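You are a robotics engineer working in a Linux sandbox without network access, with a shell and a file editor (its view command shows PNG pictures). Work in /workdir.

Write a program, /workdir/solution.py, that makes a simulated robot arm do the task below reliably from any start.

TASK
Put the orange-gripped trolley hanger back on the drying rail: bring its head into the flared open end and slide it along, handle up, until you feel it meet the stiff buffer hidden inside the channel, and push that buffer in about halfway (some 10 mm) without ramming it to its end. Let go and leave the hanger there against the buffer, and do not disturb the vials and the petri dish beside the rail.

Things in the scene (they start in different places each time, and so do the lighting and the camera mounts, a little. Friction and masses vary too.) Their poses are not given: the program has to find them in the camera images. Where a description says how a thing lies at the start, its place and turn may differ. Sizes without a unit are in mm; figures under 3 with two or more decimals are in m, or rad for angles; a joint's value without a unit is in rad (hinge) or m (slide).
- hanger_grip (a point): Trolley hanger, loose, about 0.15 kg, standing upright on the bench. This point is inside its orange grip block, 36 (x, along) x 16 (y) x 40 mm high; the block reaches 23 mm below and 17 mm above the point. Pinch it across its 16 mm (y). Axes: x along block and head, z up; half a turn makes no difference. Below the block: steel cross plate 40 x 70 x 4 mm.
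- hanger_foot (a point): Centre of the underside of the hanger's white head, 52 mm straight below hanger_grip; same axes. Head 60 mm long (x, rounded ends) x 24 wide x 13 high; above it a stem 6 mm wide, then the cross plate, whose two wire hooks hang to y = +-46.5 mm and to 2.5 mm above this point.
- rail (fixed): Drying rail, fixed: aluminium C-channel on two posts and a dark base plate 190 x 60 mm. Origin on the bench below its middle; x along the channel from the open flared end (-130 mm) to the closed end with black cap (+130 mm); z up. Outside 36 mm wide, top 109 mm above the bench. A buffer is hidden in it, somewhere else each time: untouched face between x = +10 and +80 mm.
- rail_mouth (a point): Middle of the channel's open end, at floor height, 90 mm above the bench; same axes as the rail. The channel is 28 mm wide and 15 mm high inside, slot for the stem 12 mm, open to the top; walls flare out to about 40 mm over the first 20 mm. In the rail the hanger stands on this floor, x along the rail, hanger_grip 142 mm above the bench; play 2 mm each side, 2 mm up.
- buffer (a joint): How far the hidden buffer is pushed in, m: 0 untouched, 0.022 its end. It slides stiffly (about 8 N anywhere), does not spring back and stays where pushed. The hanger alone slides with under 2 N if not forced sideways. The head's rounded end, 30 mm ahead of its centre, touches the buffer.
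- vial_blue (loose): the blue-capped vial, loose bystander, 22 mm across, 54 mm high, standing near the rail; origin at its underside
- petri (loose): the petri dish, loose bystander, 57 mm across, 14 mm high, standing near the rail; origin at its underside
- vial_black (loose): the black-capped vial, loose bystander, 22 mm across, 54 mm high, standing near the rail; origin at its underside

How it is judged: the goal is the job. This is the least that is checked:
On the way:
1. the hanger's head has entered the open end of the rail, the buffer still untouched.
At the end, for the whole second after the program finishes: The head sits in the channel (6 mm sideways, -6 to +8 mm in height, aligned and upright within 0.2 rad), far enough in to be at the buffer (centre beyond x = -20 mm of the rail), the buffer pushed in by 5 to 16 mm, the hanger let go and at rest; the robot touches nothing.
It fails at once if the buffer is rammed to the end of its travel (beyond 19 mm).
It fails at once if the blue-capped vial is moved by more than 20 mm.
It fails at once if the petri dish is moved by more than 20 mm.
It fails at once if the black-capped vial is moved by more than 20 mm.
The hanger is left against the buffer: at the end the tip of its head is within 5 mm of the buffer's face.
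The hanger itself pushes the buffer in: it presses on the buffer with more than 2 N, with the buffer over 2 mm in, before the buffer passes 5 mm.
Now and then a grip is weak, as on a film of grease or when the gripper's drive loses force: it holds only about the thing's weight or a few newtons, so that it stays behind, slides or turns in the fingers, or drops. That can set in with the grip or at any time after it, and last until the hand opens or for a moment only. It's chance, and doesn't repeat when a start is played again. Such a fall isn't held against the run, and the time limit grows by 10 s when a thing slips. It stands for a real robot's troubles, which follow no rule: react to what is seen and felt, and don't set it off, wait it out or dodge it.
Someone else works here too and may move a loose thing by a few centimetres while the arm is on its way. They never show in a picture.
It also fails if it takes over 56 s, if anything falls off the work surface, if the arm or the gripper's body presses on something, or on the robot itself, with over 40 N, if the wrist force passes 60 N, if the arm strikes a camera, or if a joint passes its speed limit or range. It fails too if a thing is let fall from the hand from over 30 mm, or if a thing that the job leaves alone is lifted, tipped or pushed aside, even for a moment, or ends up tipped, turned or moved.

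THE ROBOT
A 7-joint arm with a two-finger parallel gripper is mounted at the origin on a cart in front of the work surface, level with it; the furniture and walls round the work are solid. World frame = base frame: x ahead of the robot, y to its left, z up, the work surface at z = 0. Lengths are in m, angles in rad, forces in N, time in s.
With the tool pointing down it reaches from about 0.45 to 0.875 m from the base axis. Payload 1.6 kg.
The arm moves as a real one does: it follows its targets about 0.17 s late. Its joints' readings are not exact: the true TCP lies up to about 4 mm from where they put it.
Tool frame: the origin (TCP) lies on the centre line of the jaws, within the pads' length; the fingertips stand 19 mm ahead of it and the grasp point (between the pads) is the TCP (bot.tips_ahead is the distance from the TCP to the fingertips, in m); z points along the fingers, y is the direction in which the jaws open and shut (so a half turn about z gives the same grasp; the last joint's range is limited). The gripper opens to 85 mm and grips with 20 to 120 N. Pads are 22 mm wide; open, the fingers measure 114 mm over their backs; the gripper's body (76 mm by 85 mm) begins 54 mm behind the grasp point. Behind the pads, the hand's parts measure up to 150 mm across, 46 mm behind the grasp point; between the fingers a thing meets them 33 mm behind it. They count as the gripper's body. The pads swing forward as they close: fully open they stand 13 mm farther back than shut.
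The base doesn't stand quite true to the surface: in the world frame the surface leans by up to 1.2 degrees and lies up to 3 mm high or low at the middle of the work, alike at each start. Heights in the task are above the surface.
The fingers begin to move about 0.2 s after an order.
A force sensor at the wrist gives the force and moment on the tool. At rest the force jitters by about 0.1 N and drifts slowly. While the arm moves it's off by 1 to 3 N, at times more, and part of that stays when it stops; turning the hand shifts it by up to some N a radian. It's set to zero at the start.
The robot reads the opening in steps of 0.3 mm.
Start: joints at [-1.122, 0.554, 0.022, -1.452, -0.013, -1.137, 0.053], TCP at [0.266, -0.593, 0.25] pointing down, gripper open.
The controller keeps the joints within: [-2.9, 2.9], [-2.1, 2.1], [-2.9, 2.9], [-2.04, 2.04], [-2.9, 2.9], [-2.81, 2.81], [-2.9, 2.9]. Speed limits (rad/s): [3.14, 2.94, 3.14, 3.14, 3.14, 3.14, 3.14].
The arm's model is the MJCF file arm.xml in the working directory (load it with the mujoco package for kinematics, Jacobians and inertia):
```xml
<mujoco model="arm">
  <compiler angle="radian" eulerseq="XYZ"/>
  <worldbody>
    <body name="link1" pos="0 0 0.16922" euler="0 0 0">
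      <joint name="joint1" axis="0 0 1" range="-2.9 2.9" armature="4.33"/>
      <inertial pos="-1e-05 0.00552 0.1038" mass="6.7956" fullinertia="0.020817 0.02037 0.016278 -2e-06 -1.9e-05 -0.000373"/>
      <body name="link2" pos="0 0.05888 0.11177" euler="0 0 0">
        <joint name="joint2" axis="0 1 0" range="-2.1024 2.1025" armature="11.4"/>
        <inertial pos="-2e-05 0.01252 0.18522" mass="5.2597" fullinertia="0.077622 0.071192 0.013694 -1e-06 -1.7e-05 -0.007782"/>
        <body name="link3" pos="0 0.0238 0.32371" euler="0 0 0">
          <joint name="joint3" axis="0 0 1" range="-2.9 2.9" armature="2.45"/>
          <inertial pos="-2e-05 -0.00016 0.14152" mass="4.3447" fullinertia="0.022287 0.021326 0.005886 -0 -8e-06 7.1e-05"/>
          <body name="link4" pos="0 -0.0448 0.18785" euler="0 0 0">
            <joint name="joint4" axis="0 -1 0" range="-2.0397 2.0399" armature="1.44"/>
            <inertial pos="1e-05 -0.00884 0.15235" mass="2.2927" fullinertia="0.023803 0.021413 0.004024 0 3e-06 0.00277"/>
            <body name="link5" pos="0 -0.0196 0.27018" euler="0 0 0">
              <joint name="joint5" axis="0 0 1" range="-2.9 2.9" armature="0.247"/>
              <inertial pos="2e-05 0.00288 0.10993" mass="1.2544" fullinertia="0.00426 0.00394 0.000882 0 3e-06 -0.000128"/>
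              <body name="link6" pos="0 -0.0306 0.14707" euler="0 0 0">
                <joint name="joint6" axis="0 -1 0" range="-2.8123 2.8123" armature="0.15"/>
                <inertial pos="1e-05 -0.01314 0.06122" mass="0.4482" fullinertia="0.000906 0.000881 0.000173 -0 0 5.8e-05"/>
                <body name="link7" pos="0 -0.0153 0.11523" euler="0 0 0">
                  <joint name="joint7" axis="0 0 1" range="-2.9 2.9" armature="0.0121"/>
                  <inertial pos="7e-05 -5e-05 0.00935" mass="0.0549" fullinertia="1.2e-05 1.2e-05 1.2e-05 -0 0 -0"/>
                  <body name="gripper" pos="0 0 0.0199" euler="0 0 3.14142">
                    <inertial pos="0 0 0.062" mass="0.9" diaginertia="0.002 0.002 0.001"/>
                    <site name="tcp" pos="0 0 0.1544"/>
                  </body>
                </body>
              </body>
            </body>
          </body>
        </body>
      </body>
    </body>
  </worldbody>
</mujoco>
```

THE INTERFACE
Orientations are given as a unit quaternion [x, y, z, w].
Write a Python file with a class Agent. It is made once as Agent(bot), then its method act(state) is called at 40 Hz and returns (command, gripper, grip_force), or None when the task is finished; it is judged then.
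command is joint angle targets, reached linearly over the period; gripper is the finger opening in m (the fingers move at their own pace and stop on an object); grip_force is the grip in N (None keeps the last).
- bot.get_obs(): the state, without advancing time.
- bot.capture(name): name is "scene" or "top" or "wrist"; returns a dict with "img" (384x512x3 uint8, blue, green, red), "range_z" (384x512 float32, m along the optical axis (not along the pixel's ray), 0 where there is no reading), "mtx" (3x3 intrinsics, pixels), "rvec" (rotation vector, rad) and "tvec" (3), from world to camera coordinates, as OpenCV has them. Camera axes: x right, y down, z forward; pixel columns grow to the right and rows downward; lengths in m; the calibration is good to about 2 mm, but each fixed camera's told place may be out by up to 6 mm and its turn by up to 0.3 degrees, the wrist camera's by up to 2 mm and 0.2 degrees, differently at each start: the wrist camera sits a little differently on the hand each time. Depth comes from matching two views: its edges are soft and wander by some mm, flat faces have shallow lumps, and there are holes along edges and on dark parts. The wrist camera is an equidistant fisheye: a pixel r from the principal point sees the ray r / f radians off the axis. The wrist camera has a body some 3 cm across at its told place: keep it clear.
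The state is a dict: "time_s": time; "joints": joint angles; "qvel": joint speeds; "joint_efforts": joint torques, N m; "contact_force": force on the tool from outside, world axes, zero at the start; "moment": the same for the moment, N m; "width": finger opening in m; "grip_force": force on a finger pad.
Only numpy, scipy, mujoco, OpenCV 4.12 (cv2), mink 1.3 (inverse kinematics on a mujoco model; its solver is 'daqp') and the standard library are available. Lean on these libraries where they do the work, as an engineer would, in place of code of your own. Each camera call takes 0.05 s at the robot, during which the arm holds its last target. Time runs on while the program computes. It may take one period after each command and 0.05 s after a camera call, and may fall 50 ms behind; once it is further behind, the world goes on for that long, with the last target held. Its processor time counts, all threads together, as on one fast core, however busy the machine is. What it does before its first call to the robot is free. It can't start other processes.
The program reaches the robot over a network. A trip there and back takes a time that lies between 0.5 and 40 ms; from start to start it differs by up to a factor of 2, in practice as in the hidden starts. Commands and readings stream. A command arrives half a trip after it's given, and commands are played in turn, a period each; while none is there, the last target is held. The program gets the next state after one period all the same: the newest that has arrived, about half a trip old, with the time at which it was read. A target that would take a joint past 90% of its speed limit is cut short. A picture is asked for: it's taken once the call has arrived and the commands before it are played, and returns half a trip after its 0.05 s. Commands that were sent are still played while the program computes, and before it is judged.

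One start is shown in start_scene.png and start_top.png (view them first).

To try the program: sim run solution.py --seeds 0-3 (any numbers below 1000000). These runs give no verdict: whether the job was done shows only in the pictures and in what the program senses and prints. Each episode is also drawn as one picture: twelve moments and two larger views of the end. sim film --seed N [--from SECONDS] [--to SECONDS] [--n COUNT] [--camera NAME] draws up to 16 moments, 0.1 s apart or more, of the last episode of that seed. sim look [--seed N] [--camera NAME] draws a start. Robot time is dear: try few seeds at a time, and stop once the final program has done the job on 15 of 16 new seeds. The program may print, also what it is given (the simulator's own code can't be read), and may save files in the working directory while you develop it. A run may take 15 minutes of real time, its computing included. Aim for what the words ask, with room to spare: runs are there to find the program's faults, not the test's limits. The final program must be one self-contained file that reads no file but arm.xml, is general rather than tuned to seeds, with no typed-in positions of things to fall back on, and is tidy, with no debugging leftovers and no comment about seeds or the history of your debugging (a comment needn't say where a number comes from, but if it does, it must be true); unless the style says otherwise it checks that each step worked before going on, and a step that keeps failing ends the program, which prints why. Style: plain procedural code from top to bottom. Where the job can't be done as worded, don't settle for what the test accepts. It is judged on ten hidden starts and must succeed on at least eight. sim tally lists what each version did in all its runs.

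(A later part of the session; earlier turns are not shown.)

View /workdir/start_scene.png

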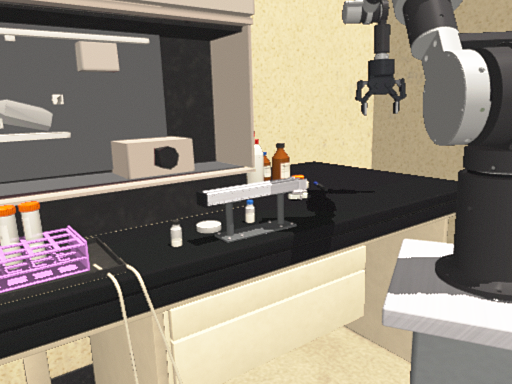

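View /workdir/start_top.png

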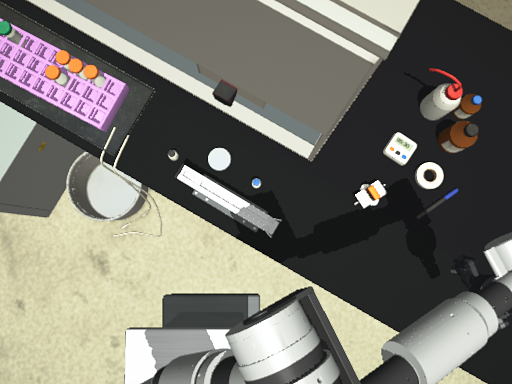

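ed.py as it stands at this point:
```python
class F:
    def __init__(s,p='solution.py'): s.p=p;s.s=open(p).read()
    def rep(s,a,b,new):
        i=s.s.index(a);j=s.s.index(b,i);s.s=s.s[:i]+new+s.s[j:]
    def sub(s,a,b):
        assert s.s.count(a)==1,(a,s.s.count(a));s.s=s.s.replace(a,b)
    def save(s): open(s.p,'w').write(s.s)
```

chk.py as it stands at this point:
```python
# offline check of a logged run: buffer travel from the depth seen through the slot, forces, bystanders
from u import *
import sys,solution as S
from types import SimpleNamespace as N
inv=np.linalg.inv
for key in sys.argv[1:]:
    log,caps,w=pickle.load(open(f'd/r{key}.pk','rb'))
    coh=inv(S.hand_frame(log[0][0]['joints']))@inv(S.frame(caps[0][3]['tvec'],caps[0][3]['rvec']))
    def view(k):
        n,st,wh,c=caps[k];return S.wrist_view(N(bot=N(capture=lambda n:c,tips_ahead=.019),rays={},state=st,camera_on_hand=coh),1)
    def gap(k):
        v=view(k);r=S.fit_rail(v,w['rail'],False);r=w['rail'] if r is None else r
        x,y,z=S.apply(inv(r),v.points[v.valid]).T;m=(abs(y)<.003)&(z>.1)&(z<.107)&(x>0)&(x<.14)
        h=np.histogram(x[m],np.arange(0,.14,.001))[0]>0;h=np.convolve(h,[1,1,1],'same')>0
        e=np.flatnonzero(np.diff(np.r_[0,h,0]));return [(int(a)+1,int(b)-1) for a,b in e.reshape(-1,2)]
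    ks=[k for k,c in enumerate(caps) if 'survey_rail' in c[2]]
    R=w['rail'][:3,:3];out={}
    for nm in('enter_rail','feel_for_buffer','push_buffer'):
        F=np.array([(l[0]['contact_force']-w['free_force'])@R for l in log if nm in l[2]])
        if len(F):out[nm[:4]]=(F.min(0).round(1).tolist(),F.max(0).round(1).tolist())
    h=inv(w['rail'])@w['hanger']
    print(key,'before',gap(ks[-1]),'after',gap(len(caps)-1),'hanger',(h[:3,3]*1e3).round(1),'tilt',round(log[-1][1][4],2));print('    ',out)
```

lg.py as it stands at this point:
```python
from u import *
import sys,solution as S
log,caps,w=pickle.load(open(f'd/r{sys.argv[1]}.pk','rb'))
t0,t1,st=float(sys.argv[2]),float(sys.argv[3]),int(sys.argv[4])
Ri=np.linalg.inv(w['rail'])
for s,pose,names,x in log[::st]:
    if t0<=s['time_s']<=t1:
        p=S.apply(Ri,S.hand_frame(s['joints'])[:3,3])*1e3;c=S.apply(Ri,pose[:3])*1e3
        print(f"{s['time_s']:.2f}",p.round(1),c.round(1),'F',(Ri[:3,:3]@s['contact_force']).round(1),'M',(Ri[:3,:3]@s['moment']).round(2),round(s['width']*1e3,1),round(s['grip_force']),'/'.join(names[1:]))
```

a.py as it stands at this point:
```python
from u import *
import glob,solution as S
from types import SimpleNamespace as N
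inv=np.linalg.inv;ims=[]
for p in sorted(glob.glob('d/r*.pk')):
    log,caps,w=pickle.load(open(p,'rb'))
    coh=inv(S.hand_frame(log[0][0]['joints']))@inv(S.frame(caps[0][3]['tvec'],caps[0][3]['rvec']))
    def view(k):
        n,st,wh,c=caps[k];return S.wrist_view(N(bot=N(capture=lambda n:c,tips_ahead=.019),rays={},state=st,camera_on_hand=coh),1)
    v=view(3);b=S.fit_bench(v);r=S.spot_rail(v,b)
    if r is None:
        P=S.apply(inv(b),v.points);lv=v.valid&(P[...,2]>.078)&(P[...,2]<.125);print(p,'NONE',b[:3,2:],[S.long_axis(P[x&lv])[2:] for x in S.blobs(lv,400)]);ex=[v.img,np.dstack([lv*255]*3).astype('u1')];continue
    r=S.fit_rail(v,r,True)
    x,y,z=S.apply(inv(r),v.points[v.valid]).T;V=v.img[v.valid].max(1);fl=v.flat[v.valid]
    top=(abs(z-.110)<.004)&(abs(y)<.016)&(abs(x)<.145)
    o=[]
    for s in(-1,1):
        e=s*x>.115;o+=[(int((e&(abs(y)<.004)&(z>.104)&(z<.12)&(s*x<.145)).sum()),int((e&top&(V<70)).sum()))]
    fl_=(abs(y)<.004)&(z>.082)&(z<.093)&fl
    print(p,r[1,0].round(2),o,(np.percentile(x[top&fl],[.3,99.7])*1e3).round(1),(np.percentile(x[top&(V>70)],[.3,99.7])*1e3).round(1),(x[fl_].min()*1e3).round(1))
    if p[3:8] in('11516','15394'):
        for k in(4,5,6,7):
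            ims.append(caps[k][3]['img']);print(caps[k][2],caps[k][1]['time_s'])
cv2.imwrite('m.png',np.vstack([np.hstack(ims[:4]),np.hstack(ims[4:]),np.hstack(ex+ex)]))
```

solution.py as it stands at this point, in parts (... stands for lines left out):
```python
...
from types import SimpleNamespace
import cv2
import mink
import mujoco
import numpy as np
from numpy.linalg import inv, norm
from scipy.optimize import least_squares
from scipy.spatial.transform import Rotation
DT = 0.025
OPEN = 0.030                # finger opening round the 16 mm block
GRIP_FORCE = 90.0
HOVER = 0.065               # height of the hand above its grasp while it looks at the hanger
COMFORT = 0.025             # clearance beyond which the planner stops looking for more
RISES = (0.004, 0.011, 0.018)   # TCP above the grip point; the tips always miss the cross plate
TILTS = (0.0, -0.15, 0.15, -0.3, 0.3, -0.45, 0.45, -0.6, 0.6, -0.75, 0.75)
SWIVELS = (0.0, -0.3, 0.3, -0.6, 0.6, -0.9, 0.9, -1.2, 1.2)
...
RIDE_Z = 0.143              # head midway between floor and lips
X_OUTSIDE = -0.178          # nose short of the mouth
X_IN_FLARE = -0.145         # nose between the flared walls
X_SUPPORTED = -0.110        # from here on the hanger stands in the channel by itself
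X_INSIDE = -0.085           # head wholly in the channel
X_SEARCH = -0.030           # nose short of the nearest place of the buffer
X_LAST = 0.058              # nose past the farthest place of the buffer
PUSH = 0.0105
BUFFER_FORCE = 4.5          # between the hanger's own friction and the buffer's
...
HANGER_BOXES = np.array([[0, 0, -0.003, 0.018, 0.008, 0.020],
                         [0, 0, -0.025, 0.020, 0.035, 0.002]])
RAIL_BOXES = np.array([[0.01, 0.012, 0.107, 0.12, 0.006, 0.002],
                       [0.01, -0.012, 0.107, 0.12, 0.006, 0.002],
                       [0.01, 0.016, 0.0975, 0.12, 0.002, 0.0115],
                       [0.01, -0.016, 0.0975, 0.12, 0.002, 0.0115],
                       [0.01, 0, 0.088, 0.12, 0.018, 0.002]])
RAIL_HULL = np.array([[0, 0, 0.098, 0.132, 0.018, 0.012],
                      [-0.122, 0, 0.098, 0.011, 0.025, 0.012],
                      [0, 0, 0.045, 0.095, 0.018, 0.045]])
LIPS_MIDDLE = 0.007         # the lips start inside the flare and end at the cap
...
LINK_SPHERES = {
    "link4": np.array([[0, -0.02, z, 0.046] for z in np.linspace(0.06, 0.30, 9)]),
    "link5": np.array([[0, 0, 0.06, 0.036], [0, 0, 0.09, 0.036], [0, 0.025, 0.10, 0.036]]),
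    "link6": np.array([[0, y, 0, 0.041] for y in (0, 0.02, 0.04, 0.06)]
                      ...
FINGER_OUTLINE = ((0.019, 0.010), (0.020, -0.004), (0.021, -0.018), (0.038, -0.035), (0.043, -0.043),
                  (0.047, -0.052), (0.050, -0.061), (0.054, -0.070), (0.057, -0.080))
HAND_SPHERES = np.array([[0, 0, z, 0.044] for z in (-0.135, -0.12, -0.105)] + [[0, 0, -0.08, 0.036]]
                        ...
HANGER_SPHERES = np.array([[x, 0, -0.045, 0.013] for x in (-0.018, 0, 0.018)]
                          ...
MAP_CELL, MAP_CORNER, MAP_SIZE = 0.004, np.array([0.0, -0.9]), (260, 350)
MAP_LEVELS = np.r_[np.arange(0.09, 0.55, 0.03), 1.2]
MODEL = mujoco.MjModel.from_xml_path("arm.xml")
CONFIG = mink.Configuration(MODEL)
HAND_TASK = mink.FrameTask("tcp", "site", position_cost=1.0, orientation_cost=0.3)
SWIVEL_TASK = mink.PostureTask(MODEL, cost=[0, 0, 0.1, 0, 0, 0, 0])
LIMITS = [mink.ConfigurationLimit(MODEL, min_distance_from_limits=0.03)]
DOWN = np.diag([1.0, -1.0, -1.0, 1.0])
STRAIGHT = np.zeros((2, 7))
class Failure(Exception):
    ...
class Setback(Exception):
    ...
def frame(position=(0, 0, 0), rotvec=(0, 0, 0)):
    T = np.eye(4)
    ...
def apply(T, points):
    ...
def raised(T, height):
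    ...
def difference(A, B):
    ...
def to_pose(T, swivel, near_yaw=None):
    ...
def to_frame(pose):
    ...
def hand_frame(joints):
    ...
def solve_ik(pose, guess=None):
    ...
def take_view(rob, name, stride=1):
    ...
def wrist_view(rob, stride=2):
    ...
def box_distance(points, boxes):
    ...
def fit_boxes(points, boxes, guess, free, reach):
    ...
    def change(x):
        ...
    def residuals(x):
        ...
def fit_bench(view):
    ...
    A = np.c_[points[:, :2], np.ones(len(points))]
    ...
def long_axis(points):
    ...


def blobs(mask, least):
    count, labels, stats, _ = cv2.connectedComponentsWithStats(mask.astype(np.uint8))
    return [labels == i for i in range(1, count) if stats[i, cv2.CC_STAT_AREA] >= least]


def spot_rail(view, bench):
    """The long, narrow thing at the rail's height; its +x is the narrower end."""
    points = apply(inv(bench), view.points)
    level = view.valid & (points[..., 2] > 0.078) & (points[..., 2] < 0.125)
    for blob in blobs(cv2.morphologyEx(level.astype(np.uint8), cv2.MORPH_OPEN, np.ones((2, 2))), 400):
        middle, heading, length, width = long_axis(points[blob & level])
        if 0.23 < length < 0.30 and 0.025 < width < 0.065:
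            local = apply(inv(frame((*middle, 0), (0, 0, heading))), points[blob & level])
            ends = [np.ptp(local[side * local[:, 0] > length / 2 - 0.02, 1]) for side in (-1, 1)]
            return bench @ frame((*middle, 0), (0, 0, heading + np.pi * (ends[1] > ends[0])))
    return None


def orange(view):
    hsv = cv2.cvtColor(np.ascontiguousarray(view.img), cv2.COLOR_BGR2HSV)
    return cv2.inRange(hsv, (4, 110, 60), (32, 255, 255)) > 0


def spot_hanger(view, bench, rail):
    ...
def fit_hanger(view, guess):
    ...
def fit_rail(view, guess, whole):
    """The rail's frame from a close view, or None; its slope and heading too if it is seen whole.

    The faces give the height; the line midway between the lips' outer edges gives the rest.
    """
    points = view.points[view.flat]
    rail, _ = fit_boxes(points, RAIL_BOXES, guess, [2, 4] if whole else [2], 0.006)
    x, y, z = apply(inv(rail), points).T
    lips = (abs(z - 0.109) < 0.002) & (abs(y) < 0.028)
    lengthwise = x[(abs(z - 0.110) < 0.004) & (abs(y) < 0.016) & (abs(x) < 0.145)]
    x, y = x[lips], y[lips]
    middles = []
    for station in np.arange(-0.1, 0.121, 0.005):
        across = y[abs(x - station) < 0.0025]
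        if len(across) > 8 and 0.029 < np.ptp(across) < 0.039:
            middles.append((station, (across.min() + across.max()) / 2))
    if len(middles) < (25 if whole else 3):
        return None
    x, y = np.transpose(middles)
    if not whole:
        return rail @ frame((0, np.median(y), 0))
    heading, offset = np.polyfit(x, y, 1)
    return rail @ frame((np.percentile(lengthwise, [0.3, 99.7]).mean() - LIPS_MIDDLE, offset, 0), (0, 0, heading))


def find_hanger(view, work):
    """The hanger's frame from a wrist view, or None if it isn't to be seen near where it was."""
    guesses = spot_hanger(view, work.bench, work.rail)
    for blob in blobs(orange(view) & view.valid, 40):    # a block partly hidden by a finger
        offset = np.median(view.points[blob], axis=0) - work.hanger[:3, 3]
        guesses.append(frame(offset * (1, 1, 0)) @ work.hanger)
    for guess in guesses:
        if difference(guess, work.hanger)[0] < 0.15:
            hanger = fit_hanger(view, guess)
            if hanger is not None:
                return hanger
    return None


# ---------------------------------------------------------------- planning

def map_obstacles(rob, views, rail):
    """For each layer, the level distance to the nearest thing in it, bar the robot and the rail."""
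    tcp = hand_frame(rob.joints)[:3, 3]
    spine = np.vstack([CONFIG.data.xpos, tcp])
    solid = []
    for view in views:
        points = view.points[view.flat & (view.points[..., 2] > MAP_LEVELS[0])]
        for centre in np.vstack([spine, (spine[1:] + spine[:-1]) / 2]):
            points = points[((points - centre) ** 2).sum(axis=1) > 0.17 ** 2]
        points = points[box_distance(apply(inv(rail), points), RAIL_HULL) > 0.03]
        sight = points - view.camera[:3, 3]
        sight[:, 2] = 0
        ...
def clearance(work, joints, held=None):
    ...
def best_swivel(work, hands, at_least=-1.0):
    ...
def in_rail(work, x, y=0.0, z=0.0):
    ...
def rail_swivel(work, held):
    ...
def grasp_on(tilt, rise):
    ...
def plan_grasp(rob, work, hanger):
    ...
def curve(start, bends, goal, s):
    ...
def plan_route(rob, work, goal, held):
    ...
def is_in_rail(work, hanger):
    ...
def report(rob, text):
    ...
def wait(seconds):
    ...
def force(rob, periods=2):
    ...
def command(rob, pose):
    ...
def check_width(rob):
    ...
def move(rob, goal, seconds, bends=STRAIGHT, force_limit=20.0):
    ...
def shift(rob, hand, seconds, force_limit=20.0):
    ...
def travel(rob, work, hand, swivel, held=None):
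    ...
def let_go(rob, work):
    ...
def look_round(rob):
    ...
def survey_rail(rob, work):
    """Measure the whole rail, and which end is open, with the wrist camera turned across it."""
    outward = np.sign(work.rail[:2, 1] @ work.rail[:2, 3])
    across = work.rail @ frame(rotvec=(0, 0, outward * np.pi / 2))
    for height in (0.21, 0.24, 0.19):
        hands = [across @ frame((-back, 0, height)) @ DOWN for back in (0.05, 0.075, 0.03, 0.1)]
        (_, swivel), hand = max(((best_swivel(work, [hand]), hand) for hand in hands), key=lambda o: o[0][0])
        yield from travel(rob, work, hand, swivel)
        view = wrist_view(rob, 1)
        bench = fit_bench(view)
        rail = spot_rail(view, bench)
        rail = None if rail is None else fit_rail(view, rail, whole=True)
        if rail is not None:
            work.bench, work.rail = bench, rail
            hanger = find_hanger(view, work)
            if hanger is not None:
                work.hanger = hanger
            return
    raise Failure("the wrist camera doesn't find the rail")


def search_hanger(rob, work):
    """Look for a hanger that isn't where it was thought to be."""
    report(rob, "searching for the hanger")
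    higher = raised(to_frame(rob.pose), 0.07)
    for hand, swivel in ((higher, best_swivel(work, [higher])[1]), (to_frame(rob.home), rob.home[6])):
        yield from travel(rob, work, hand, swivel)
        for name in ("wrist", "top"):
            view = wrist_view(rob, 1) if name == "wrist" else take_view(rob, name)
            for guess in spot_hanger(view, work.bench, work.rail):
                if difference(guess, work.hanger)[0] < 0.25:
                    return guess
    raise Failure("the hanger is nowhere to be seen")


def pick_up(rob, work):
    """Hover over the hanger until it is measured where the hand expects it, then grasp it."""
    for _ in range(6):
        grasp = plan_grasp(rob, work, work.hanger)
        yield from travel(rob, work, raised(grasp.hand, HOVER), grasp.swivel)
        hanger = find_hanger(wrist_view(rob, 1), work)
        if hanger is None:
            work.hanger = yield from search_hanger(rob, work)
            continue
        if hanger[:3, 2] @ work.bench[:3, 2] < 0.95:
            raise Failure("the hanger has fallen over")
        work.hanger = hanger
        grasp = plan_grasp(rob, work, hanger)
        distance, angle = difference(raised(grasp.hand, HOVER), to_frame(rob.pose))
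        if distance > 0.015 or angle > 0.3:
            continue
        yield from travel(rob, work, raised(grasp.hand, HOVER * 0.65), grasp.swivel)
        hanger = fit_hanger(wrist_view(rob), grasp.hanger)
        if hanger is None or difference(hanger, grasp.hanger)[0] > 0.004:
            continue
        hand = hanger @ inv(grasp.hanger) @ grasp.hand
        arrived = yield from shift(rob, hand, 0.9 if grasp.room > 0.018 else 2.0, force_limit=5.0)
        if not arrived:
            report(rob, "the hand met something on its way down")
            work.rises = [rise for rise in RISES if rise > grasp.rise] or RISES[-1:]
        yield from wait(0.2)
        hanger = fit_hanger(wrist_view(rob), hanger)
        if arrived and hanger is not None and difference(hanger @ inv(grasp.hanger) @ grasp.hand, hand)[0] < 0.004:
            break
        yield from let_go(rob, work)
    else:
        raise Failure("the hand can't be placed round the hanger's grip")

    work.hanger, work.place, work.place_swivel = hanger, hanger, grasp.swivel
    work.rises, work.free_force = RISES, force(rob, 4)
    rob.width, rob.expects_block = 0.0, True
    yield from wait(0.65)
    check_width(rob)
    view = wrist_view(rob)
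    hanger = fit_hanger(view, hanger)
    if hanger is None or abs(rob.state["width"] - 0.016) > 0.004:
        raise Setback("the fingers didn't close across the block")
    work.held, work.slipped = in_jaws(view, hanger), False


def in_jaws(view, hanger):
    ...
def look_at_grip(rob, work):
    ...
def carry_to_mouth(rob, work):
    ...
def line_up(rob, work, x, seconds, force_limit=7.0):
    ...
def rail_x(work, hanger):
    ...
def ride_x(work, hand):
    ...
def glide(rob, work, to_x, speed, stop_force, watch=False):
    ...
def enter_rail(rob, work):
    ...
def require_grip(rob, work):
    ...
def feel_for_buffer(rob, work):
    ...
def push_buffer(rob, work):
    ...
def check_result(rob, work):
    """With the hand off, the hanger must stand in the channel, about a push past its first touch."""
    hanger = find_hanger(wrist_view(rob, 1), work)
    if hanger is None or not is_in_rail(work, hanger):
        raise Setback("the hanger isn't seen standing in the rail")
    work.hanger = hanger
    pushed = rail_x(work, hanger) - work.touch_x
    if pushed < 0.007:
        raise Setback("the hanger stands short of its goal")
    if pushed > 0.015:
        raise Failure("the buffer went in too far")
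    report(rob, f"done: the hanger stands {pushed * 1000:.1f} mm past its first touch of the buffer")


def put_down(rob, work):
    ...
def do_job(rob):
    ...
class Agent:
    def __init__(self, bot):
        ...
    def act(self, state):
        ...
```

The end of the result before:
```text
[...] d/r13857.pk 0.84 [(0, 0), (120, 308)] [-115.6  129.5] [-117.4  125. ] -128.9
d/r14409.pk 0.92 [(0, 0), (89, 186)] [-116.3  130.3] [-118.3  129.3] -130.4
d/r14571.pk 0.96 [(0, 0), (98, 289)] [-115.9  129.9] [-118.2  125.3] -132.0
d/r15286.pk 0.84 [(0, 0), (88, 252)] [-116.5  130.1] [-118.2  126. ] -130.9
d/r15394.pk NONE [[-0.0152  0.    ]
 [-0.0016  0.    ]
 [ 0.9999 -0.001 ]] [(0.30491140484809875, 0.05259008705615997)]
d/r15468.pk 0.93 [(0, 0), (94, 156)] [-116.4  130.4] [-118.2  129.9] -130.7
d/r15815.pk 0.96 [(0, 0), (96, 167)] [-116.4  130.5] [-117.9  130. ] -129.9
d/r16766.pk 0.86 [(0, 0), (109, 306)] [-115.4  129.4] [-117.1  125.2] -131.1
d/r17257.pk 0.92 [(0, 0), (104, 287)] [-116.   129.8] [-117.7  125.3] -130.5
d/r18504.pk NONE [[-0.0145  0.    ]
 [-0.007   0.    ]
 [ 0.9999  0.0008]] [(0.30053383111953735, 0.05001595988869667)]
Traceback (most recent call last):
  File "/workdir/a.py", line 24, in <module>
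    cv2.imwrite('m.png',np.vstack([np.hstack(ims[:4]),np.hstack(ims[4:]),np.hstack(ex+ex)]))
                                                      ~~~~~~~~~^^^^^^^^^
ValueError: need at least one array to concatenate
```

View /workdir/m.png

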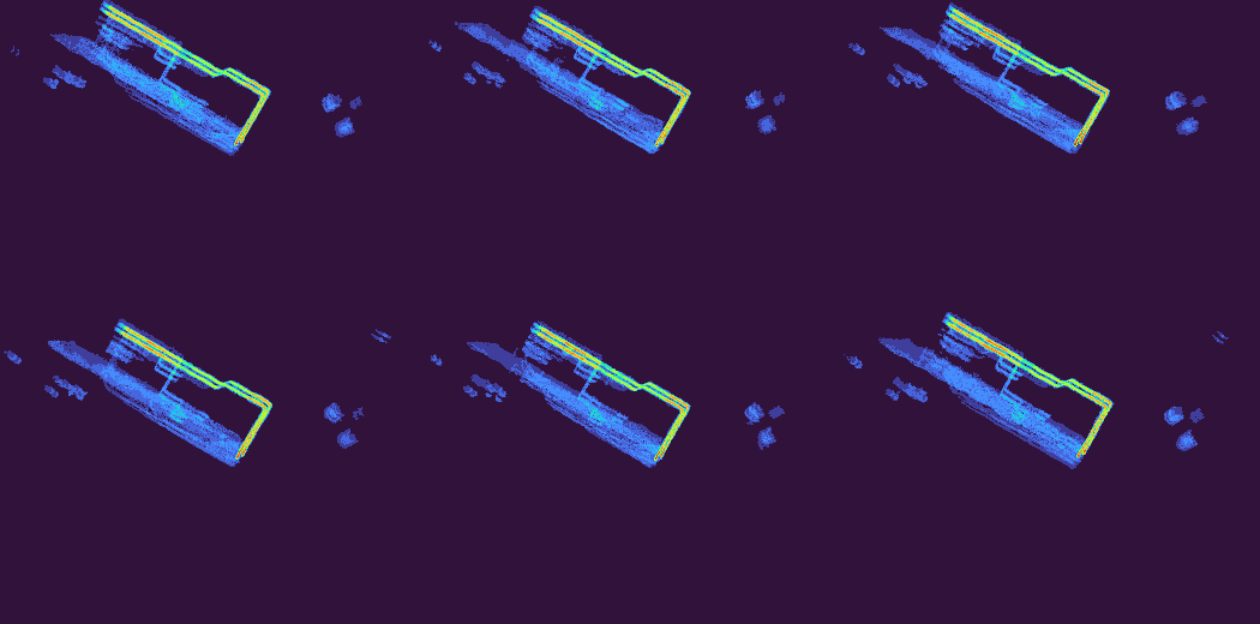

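```bash
cd /workdir; python - <<'E'
from ed import F
f=F()
f.rep("def spot_rail","def orange",'''def spot_rail(view, bench):
    """Rough frame of the long, narrow thing at the rail's height, either way round; or None."""
    points = apply(inv(bench), view.points)
    level = view.valid & (points[..., 2] > 0.078) & (points[..., 2] < 0.125)
    for blob in blobs(cv2.morphologyEx(level.astype(np.uint8), cv2.MORPH_OPEN, np.ones((2, 2))), 400):
        rail = points[blob & level]
        middle, heading, length, width = long_axis(rail[rail[:, 2] > np.median(rail[:, 2]) - 0.01])
        if 0.22 < length < 0.31 and 0.02 < width < 0.07:
            return bench @ frame((*middle, 0), (0, 0, heading))
    return None


''')
f.rep("    lengthwise = x[","    middles = []","    x, y = x[lips], y[lips]\n")
f.sub("np.arange(-0.1, 0.121, 0.005)","np.arange(-0.1, 0.111, 0.005)")
f.rep("    return rail @ frame((np.percentile(lengthwise","def find_hanger",'''    return rail @ frame((0, offset, 0), (0, 0, heading))


def orient_rail(view, rail):
    """Turn the rail's +x to the end where the cap shuts the slot, and centre it; None if that is unclear."""
    x, y, z = apply(inv(rail), view.points[view.valid]).T
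    top = (abs(z - 0.110) < 0.005) & (abs(x) < 0.16) & (abs(y) < 0.016)
    low, high = np.percentile(x[top], [0.3, 99.7])
    in_slot = x[top & (abs(y) < 0.003)]
    shut_low, shut_high = np.sum(in_slot < low + 0.012), np.sum(in_slot > high - 0.012)
    if max(shut_low, shut_high) < 10 + 3 * min(shut_low, shut_high) or abs(high - low - 0.25) > 0.015:
        return None
    return rail @ frame(((low + high) / 2, 0, 0), (0, 0, np.pi * (shut_low > shut_high))) @ frame((-LIPS_MIDDLE, 0, 0))


''')
f.sub("""whole=True)
""","""whole=True)
        rail = None if rail is None else orient_rail(view, rail)
""")
f.save()
f=F('a.py')
f.sub("r=S.fit_rail(v,r,True)","r=S.orient_rail(v,S.fit_rail(v,r@S.frame(rotvec=(0,0,np.pi*np.random.randint(2))),True))")
f.sub(",np.hstack(ex+ex)","")
f.save()
E
python a.py; OMP_NUM_THREADS=1 python off.py | cut -c1-60
```

```bash
cd /workdir; python a.py >/dev/null; cp m.png m3.png
```

View /workdir/m3.png

```text
d/r11195.pk 0.91 [(0, 0), (115, 281)] [-115.9  130.2] [-117.7  128.2] -129.7
d/r11516.pk 0.88 [(0, 0), (81, 237)] [-116.3  130.3] [-118.2  128.1] -131.0
['take_view', 'wrist_view', 'pick_up', 'do_job'] 6.1917
['take_view', 'wrist_view', 'search_hanger', 'pick_up'] 7.0583
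['take_view', 'search_hanger', 'pick_up', 'do_job'] 7.0583
['take_view', 'wrist_view', 'search_hanger', 'pick_up'] 10.25
d/r13215.pk 0.88 [(0, 0), (99, 288)] [-116.2  129.2] [-117.8  125. ] -130.0
d/r13340.pk 0.91 [(0, 0), (113, 335)] [-116.9  129.9] [-118.7  125. ] -132.1
d/r13469.pk 0.85 [(0, 0), (91, 95)] [-116.6  129.7] [-118.1  132.1] -130.3
d/r13524.pk 0.86 [(0, 0), (101, 307)] [-116.3  129.9] [-117.8  125.2] -130.0
d/r13857.pk 0.84 [(0, 0), (120, 310)] [-115.7  129.4] [-117.5  124.9] -129.0
d/r14409.pk 0.92 [(0, 0), (90, 187)] [-116.3  130.3] [-118.2  129.3] -130.3
d/r14571.pk 0.96 [(0, 0), (97, 287)] [-115.5  130.2] [-117.9  125.7] -131.7
d/r15286.pk 0.84 [(0, 0), (92, 253)] [-116.3  130.3] [-117.7  126.2] -130.6
d/r15394.pk 0.95 [(0, 0), (120, 0)] [-115.8  130.3] [-117.9  132.1] -130.7
['take_view', 'wrist_view', 'survey_rail', 'do_job'] 3.375
['take_view', 'wrist_view', 'pick_up', 'do_job'] 6.275
['take_view', 'wrist_view', 'search_hanger', 'pick_up'] 7.1333
['take_view', 'wrist_view', 'pick_up', 'do_job'] 7.9667
d/r15468.pk 0.93 [(0, 0), (94, 157)] [-116.5  130.3] [-118.3  129.8] -130.8
d/r15815.pk 0.96 [(0, 0), (96, 169)] [-116.9  130. ] [-118.4  129.5] -130.4
d/r16766.pk 0.86 [(0, 0), (108, 305)] [-115.6  129.2] [-117.3  125. ] -131.3
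d/r17257.pk 0.92 [(0, 0), (99, 283)] [-116.   129.8] [-117.9  125.3] -130.6
d/r18504.pk 0.85 [(0, 0), (94, 252)] [-116.2  129.8] [-118.1  125.9] -130.6
0 0.23 [ 0.3446 -0.4222  0.0507] survey 25 0.0 [51mm T2.6 cp
1 0.22 [ 0.4375 -0.377   0.0469] survey 25 0.0 [42mm T2.5 cp
2 0.21 [ 0.5083 -0.3233  0.0536] survey 25 0.0 [62mm T2.4 cp
3 0.22 [ 0.4956 -0.2223  0.0515] survey 25 -0.3 [73mm T2.2 c
4 0.21 [ 0.4877 -0.1318  0.0531] survey 25 0.0 [44mm T2.6 cp
5 0.21 [ 0.3815 -0.2652  0.0557] survey 25 0.0 [55mm T2.1 cp
6 0.21 [ 0.3121 -0.3614  0.045 ] survey 25 0.0 [61mm T2.6 cp
7 0.22 [ 0.4573 -0.2852  0.056 ] survey 25 -0.6 [73mm T2.3 c
8 0.22 [ 0.4441 -0.2802  0.0541] survey 25 -0.6 [74mm T2.0 c
9 0.21 [ 0.5169 -0.4231  0.056 ] survey 25 0.0 [59mm T2.5 cp
10 0.22 [ 0.5098 -0.2371  0.047 ] survey 25 -0.6 [66mm T2.2 
11 0.22 [ 0.3744 -0.3006  0.0413] survey 25 -0.9 [73mm T2.1 
12 0.21 [ 0.5024 -0.3173  0.0503] survey 25 0.0 [39mm T2.1 c
13 0.23 [ 0.4519 -0.4544  0.0485] survey 25 0.0 [61mm T2.7 c
14 0.21 [ 0.4061 -0.177   0.0595] survey 25 0.0 [44mm T2.2 c
```

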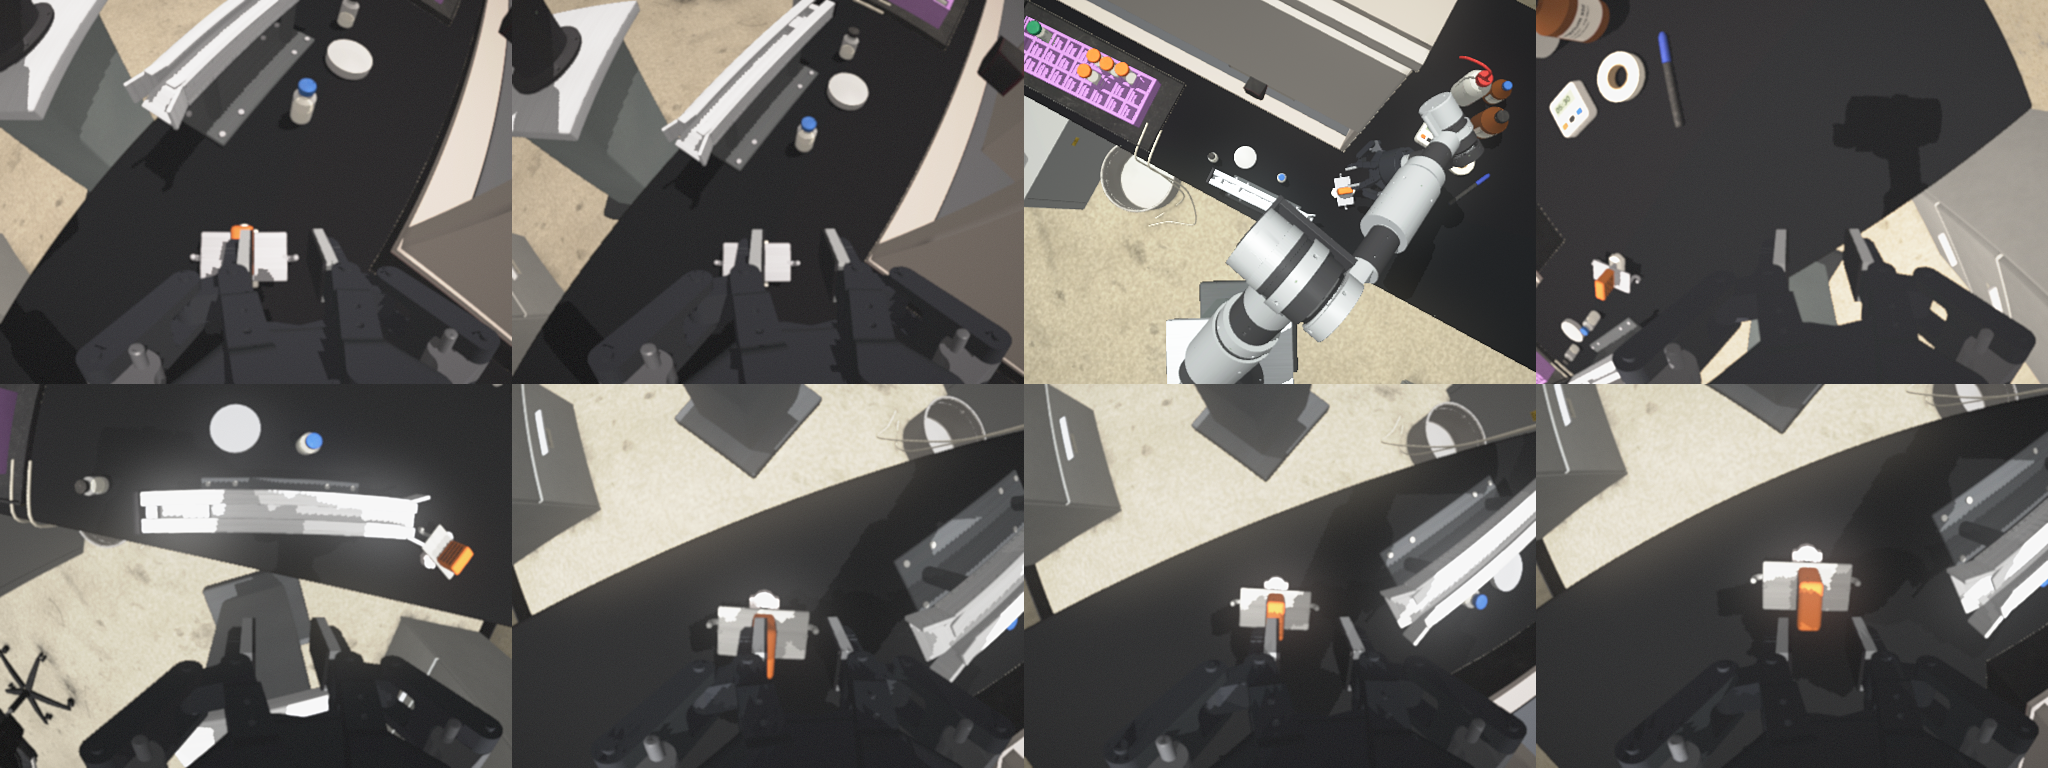

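```bash
cd /workdir; python - <<'E'
from ed import F
f=F()
f.rep("def find_hanger","# ------",'''def find_hanger(view, work):
    """The hanger's frame from a wrist view, or None if it isn't to be seen near where it was."""
    for guess in spot_hanger(view, work.bench, work.rail) + [work.hanger]:
        if difference(guess, work.hanger)[0] < 0.15:
            hanger = fit_hanger(view, guess)
            if hanger is not None:
                return hanger
    return None


def spot_plate(view, work):
    """Rough frame of a standing hanger from its cross plate alone, as a finger may hide the block."""
    points = apply(inv(work.bench), view.points)
    level = view.flat & (abs(points[..., 2] - 0.029) < 0.005)
    parts = blobs(level & (norm(view.points - work.hanger[:3, 3], axis=2) < 0.1), 120)
    if parts:
        middle, heading, length, _ = long_axis(points[np.any(parts, axis=0)])
        if 0.055 < length < 0.08:
            return work.bench @ frame((*middle, 0.052), (0, 0, heading + np.pi / 2))
    return None


''')
f.sub("""        hanger = find_hanger(wrist_view(rob, 1), work)
        if hanger is None:
            work.hanger = yield from search_hanger(rob, work)
""","""        view = wrist_view(rob, 1)
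        hanger = find_hanger(view, work)
        if hanger is None:
            guess = spot_plate(view, work)
            work.hanger = (yield from search_hanger(rob, work)) if guess is None else guess
""")
f.save()
E
cat > slack.py <<'E'

_B=Agent
class Agent(_B):
    on=None;t0=None
    def act(s,st):
        r=_B.act(s,st)
        if r is None: return r
        names=s.log[-1][2]
        if s.t0 is None and PHASE in names: s.t0=st['time_s']
        if s.on is None and s.t0 is not None and st['time_s']>s.t0+DELAY: s.on=True;print('   SLACK at',st['time_s'])
        if s.on and r[1]>0: s.on=False
        return (r[0],WIDTH,20.) if s.on else r
E
cat > sl.sh <<'E'
(cat solution.py hooks.py; echo "PHASE='$2';DELAY=$3;WIDTH=$4"; cat slack.py) > dev.py; sim run dev.py --seeds $1 > out.txt; grep -v -e 'printed:' -e '^[0-9]* run' out.txt | sed 's/(forces smoothed.*limit)//'; python chk.py $(grep -o 'log [0-9]*' out.txt | cut -c5-)
E
sh sl.sh 23 feel_for_buffer 0.5 0.0162; sh sl.sh 100 push_buffer 0.5 0.0162; sh sl.sh 102 enter_rail 1.6 0.0162
```

```text
seed 23: ran (39.12 s, 1.68 s of it while the program computed)
  peaks : {'wrist_N': 18.05, 'joint_speed': 0.67}; upsets: ['hanger was moved 27 mm at 6.8 s']
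     12.8 s: grasped the hanger
     20.8 s: the head is in the channel
       SLACK at 21.3583
     22.5 s: the hanger has slid out of the grasp
     28.3 s: grasped the hanger
     33.8 s: met the buffer with the hanger at x = 21.6 mm
     37.6 s: done: the hanger stands 9.1 mm past its first touch of the buffer
    log 18504
seed 23 drawn, picture: /workdir/pics/film_40_23.png
18504 before [(51, 74), (97, 109), (125, 127), (135, 138)] after [(48, 83), (98, 109), (125, 126), (132, 133)] hanger [ 30.7   0.2 142.3] tilt -0.0
     {'ente': ([-0.6, -0.8, -2.6], [0.7, 0.8, -0.8]), 'feel': ([-8.2, -1.6, -2.5], [1.7, 0.9, 5.2]), 'push': ([-9.0, -1.8, -1.2], [-6.4, 0.0, 1.0])}
seed 100: ran (34.3 s, 0.42 s of it while the program computed)
  peaks : {'wrist_N': 17.34, 'joint_speed': 0.68}
      9.1 s: grasped the hanger
     15.5 s: the head is in the channel
     22.0 s: met the buffer with the hanger at x = 42.9 mm
       SLACK at 22.5333
     23.3 s: the hanger slipped by 8.8 mm and 0.01 rad
     23.3 s: the grip doesn't hold
     28.4 s: grasped the hanger
     32.9 s: done: the hanger stands 10.0 mm past its first touch of the buffer
    log 18371
seed 100 drawn, picture: /workdir/pics/film_41_100.png
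18371 before [(72, 97), (120, 128), (136, 138)] after [(4, 6), (71, 106), (119, 124), (132, 133)] hanger [ 52.9   2.  142. ] tilt -0.01
     {'ente': ([-0.9, -0.7, -3.5], [0.6, 1.1, -2.3]), 'feel': ([-8.1, -0.8, -3.5], [0.9, 0.9, -0.8]), 'push': ([-8.7, -1.7, -4.2], [0.7, 1.2, 1.8])}
seed 102: ran (34.54 s, 0.38 s of it while the program computed)
  peaks : {'wrist_N': 15.96, 'joint_speed': 0.67}; upsets: ['hanger was moved 26 mm at 4.5 s']
     11.2 s: grasped the hanger
       SLACK at 15.8083
     17.5 s: the hanger has slid out of the grasp
     19.6 s: searching for the hanger
     22.1 s: searching for the hanger
     24.7 s: searching for the hanger
     30.5 s: searching for the hanger
     32.3 s: searching for the hanger
     33.1 s: giving up: the hand can't be placed round the hanger's grip
    log 11516
seed 102 drawn, picture: /workdir/pics/film_42_102.png
11516 before [(53, 76), (101, 112), (125, 129), (134, 138)] after [] hanger [-289.1   -7.1   24.6] tilt -0.01
     {'ente': ([-1.2, -0.5, -0.4], [0.4, 0.7, 1.9])}
```

View /workdir/pics/film_42_102.png

```bash
cd /workdir; python lg.py 18371 13 15.6 3 | cut -c1-140; python lg.py 11516 15.7 18 3 | cut -c1-140; sim film --seed 102 --from 15.8 --to 19 --n 12 --camera wrist
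```

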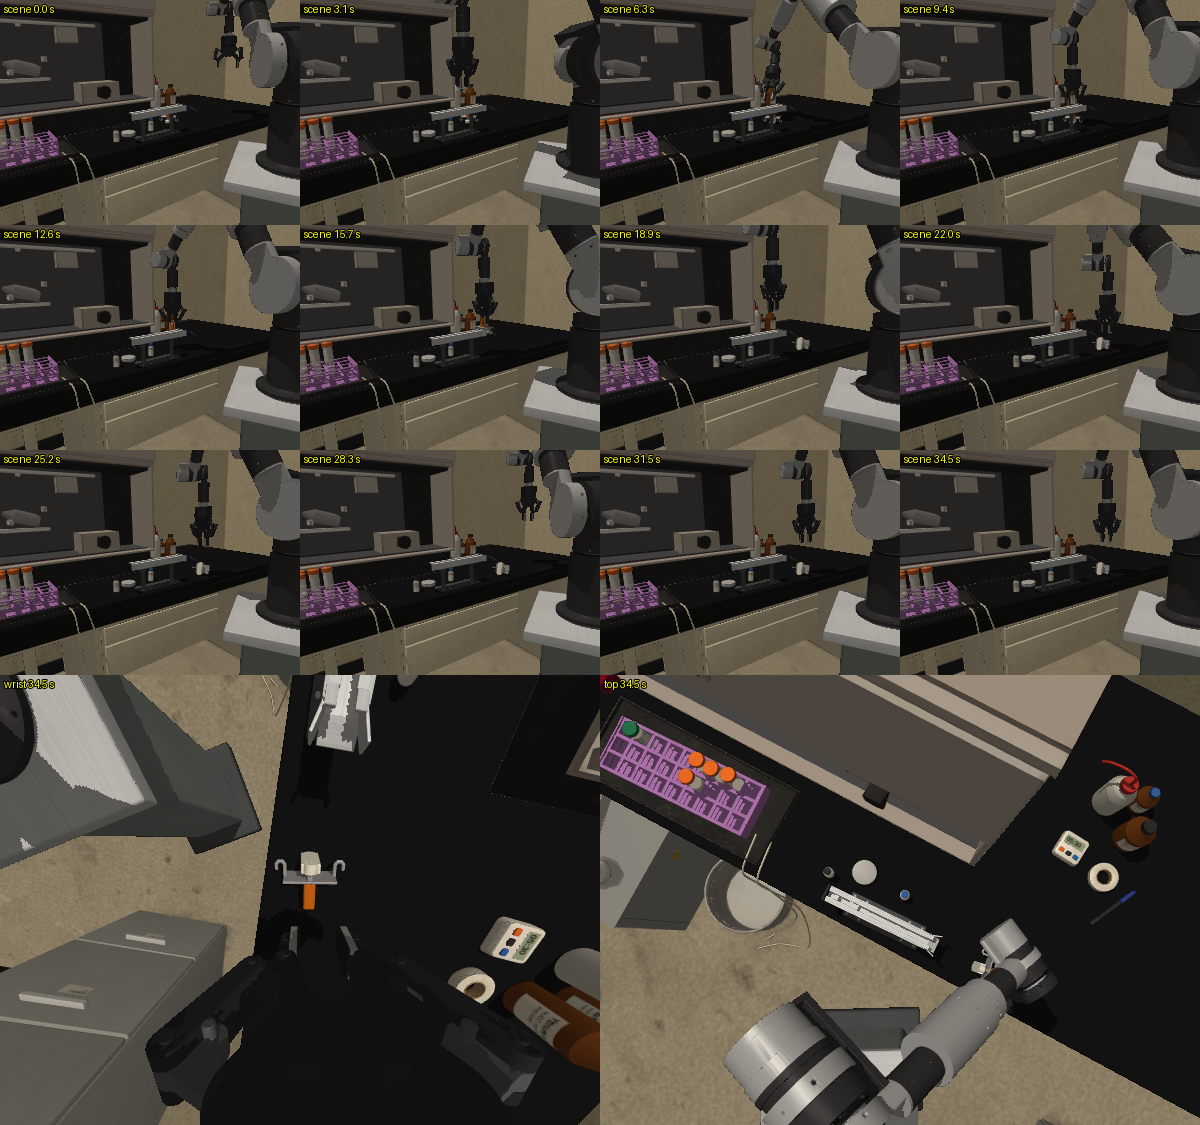

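```text
13.02 [-168.5   -3.9  147.3] [-166.    -4.1  147.5] F [ 3.1  1.2 -1.9] M [ 0.02 -0.19  0.01] 14.6 88 enter_rail/line_up/shift/move
13.09 [-168.2   -4.   147.5] [-162.7   -4.1  147.5] F [ 2.6  1.1 -1.8] M [ 0.03 -0.15  0.02] 14.6 88 enter_rail/line_up/shift/move
13.17 [-167.3   -4.1  147.6] [-158.4   -4.   147.5] F [ 2.6  1.1 -1.9] M [ 0.   -0.15 -0.  ] 14.6 88 enter_rail/line_up/shift/move
13.24 [-165.2   -4.1  147.6] [-153.8   -4.   147.5] F [ 2.4  1.6 -1.8] M [ 0.02 -0.15 -0.01] 14.6 88 enter_rail/line_up/shift/move
13.32 [-161.8   -4.1  147.6] [-149.8   -3.9  147.5] F [ 2.5  1.  -2.4] M [-0.   -0.16  0.02] 14.6 88 enter_rail/line_up/shift/move
13.39 [-157.7   -4.1  147.6] [-146.9   -3.9  147.5] F [ 2.7  1.6 -2. ] M [-0.   -0.16  0.  ] 14.6 88 enter_rail/line_up/shift/move
13.47 [-153.4   -4.   147.5] [-145.6   -3.8  147.5] F [ 3.4  1.  -1.7] M [ 0.02 -0.18  0.02] 14.6 88 enter_rail/line_up/shift/move
13.54 [-149.8   -3.9  147.5] [-145.4   -3.8  147.5] F [ 3.5  1.  -1.8] M [ 0.02 -0.2   0.01] 14.6 88 enter_rail/line_up/shift/move
13.62 [-147.3   -3.9  147.4] [-144.6   -3.8  147.5] F [ 3.2  1.  -2.4] M [ 0.02 -0.21  0.  ] 14.6 88 enter_rail/glide
13.69 [-146.1   -3.8  147.4] [-142.7   -3.8  147.5] F [ 3.3  0.9 -1.8] M [ 0.02 -0.18  0.02] 14.6 88 enter_rail/glide
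13.77 [-145.3   -3.8  147.5] [-139.9   -3.8  147.5] F [ 3.   0.8 -2. ] M [-0.   -0.16  0.02] 14.6 88 enter_rail/glide
13.84 [-144.2   -3.8  147.5] [-136.9   -3.8  147.5] F [ 3.   0.4 -2. ] M [-0.   -0.15  0.01] 14.6 88 enter_rail/glide
13.92 [-142.2   -3.9  147.6] [-133.9   -3.8  147.5] F [ 3.2  1.1 -2.4] M [ 0.   -0.18  0.01] 14.6 88 enter_rail/glide
13.99 [-139.5   -3.9  147.6] [-130.9   -3.8  147.5] F [ 2.8  1.  -2.1] M [ 0.01 -0.18  0.02] 14.6 88 enter_rail/glide
14.07 [-136.6   -3.9  147.5] [-127.9   -3.8  147.5] F [ 3.   1.2 -2.2] M [ 0.03 -0.15  0.01] 14.6 88 enter_rail/glide
14.14 [-133.6   -3.9  147.5] [-124.9   -3.8  147.5] F [ 2.9  0.7 -1.9] M [ 0.   -0.17  0.02] 14.6 88 enter_rail/glide
14.22 [-130.5   -3.9  147.5] [-121.9   -3.8  147.5] F [ 2.9  1.  -2.6] M [ 0.01 -0.2   0.01] 14.6 88 enter_rail/glide
14.29 [-127.5   -3.9  147.5] [-118.9   -3.8  147.5] F [ 2.3  1.  -2.2] M [ 0.02 -0.17  0.02] 14.6 88 enter_rail/glide
14.37 [-124.5   -3.9  147.5] [-115.9   -3.8  147.5] F [ 2.8  0.9 -2.5] M [-0.01 -0.17  0.01] 14.6 88 enter_rail/glide
14.44 [-121.6   -3.9  147.5] [-112.9   -3.8  147.5] F [ 2.7  0.6 -1.9] M [ 0.01 -0.17  0.03] 14.6 88 enter_rail/glide
14.52 [-118.6   -3.9  147.5] [-109.9   -3.8  147.5] F [ 2.6  0.8 -1.7] M [ 0.   -0.18  0.02] 14.6 88 enter_rail/glide
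14.59 [-115.6   -3.9  147.5] [-106.9   -3.8  147.5] F [ 2.6  1.  -2.2] M [ 0.01 -0.18  0.02] 14.6 88 enter_rail/glide
14.67 [-112.6   -3.9  147.5] [-103.9   -3.8  147.5] F [ 2.7  1.  -2.3] M [ 0.01 -0.16  0.02] 14.6 88 enter_rail/glide
14.74 [-109.6   -3.9  147.5] [-100.9   -3.8  147.5] F [ 3.3  0.9 -2.3] M [ 0.01 -0.17  0.02] 14.6 88 enter_rail/glide
14.82 [-106.6   -3.9  147.5] [-97.9  -3.8 147.5] F [ 3.3  1.3 -1.6] M [ 0.02 -0.18  0.02] 14.6 88 enter_rail/glide
14.89 [-103.6   -3.9  147.5] [-94.9  -3.8 147.5] F [ 3.1  0.9 -1.8] M [ 0.01 -0.16  0.01] 14.6 88 enter_rail/glide
14.97 [-100.6   -3.9  147.5] [-91.9  -3.8 147.5] F [ 3.2  1.4 -2. ] M [ 0.02 -0.18  0.02] 14.6 88 enter_rail/glide
15.04 [-97.6  -3.9 147.5] [-88.9  -3.8 147.5] F [ 3.   1.5 -2. ] M [ 0.02 -0.18  0.02] 14.6 88 enter_rail/glide
15.12 [-94.6  -3.9 147.5] [-86.5  -3.8 147.5] F [ 3.   1.1 -2.2] M [ 0.01 -0.18  0.01] 14.6 88 enter_rail/glide
15.19 [-91.6  -3.9 147.5] [-85.4  -3.8 147.5] F [ 3.   0.8 -2.3] M [ 0.02 -0.17  0.03] 14.6 88 enter_rail/glide
15.27 [-88.8  -3.9 147.5] [-85.4  -3.8 147.5] F [ 2.9  0.6 -2.3] M [ 0.02 -0.2   0.  ] 14.6 88 enter_rail/glide
15.34 [-86.9  -3.9 147.5] [-85.4  -3.8 147.5] F [ 3.3  1.1 -2.1] M [ 0.01 -0.19  0.01] 14.6 88 enter_rail/glide
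15.42 [-85.9  -3.9 147.4] [-85.4  -3.8 147.5] F [ 3.5  1.1 -1.9] M [ 0.02 -0.18  0.01] 14.6 88 enter_rail/glide
15.57 [-85.6  -3.8 147.5] [-85.   -3.7 147.5] F [ 2.8  1.  -2. ] M [ 0.01 -0.17  0.01] 14.6 88 feel_for_buffer/glide
15.76 [-145.2   -0.3  147.4] [-140.6   -0.3  147.5] F [ 0.  -0.3 -1.3] M [ 0.   -0.02 -0.  ] 14.9 88 enter_rail/glide
15.83 [-144.4   -0.3  147.4] [-137.6   -0.3  147.5] F [-0.3 -0.9 -1.4] M [ 0.01  0.01 -0.01] 14.9 88 enter_rail/glide
15.91 [-142.9   -0.3  147.4] [-134.6   -0.3  147.5] F [ 0.1 -1.  -0.7] M [-0.    0.02  0.  ] 14.9 88 enter_rail/glide
15.98 [-140.5   -0.3  147.5] [-131.6   -0.3  147.5] F [ 0.3 -0.4 -1.1] M [0.02 0.01 0.  ] 14.9 88 enter_rail/glide
16.06 [-137.6   -0.3  147.5] [-128.6   -0.3  147.5] F [-0.4 -0.6 -1.1] M [ 0.01 -0.   -0.02] 15.4 50 enter_rail/glide
16.13 [-134.6   -0.4  147.5] [-125.6   -0.3  147.5] F [-0.5 -0.6 -0.3] M [ 0.01 -0.01 -0.01] 16.3 0 enter_rail/glide
16.21 [-131.6   -0.4  147.6] [-122.6   -0.3  147.5] F [-0.1 -0.3 -0.2] M [ 0.01 -0.01  0.  ] 16.3 0 enter_rail/glide
16.28 [-128.6   -0.4  147.6] [-119.6   -0.3  147.5] F [-0.2 -0.1  0. ] M [ 0.01 -0.01 -0.01] 16.3 0 enter_rail/glide
16.36 [-125.6   -0.4  147.6] [-116.6   -0.3  147.5] F [-0.2 -0.2  0.3] M [ 0.   -0.01  0.01] 16.3 0 enter_rail/glide
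16.43 [-122.6   -0.4  147.5] [-113.6   -0.3  147.5] F [-0.1 -0.8 -0.3] M [ 0.01 -0.    0.  ] 16.3 0 enter_rail/glide
16.51 [-119.6   -0.3  147.5] [-110.6   -0.3  147.5] F [-0.3 -0.5  0.1] M [ 0.   -0.01 -0.01] 16.3 0 enter_rail/glide
16.58 [-116.7   -0.2  147.5] [-107.6   -0.3  147.5] F [ 0.2 -0.6 -0. ] M [-0.01 -0.01 -0.01] 16.3 0 enter_rail/glide
16.66 [-113.7   -0.1  147.5] [-104.6   -0.3  147.5] F [ 0.2 -0.4  0.1] M [ 0. -0.  0.] 16.3 0 enter_rail/glide
16.73 [-110.7    0.   147.5] [-101.6   -0.3  147.5] F [ 0.3 -0.5  0.2] M [-0.   -0.01 -0.  ] 16.3 0 enter_rail/glide
16.81 [-107.8    0.1  147.4] [-98.6  -0.3 147.5] F [-0.5 -0.8 -0.4] M [-0.    0.01  0.01] 16.3 0 enter_rail/glide
16.88 [-104.8    0.1  147.5] [-95.6  -0.3 147.5] F [-0.2 -0.8  0. ] M [-0.  0. -0.] 16.3 0 enter_rail/glide
16.96 [-101.8   -0.2  147.7] [-92.6  -0.3 147.5] F [-0.3 -1.  -0.5] M [ 0.02 -0.02 -0.02] 16.3 0 enter_rail/glide
17.03 [-98.7  -0.4 147.8] [-89.6  -0.3 147.5] F [-0.2 -0.6 -0.9] M [0.   0.02 0.  ] 16.3 0 enter_rail/glide
17.11 [-95.7  -0.4 147.8] [-86.8  -0.3 147.5] F [-0.1 -0.5 -0.2] M [ 0.  0. -0.] 16.3 0 enter_rail/glide
17.18 [-92.7  -0.4 147.7] [-85.3  -0.3 147.5] F [-0.3 -0.3 -0. ] M [-0.01 -0.    0.01] 16.3 0 enter_rail/glide
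17.26 [-89.8  -0.4 147.6] [-85.1  -0.3 147.5] F [ 0.2 -0.6 -0.4] M [ 0.01 -0.01 -0.  ] 16.3 0 enter_rail/glide
17.33 [-87.4  -0.4 147.5] [-85.1  -0.3 147.5] F [-0.2 -0.9  0. ] M [ 0.   -0.01 -0.  ] 16.3 0 enter_rail/glide
17.41 [-86.   -0.3 147.5] [-85.1  -0.3 147.5] F [-0.2 -0.5 -0.3] M [ 0.   -0.01  0.  ] 16.3 0 enter_rail/glide
17.48 [-85.4  -0.3 147.5] [-85.1  -0.3 147.5] F [-0.1 -0.6  0. ] M [-0. -0. -0.] 16.3 0 put_down/let_go
17.65 [-85.3  -0.3 147.5] [-85.1  -0.3 147.5] F [ 0.1 -0.4 -0.1] M [ 0.   -0.01 -0.02] 16.3 0 put_down/let_go
17.73 [-85.3  -0.3 147.5] [-85.1  -0.3 147.5] F [-0.2 -0.5 -0.2] M [-0.   -0.01  0.  ] 16.3 0 put_down/let_go
17.80 [-85.3  -0.3 147.5] [-85.1  -0.3 147.5] F [ 0.1 -0.7  0. ] M [ 0. -0. -0.] 16.3 0 put_down/let_go
17.88 [-85.3  -0.3 147.5] [-85.1  -0.3 147.5] F [-0.  -0.4 -0.1] M [0.   0.01 0.01] 23.5 0 put_down/let_go
17.95 [-85.3  -0.3 147.5] [-85.1  -0.3 147.9] F [ 0.1 -0.4  0. ] M [ 0.01 -0.   -0.02] 30.0 0 put_down/let_go/shift/move
picture: /workdir/pics/part_0_102.png
```

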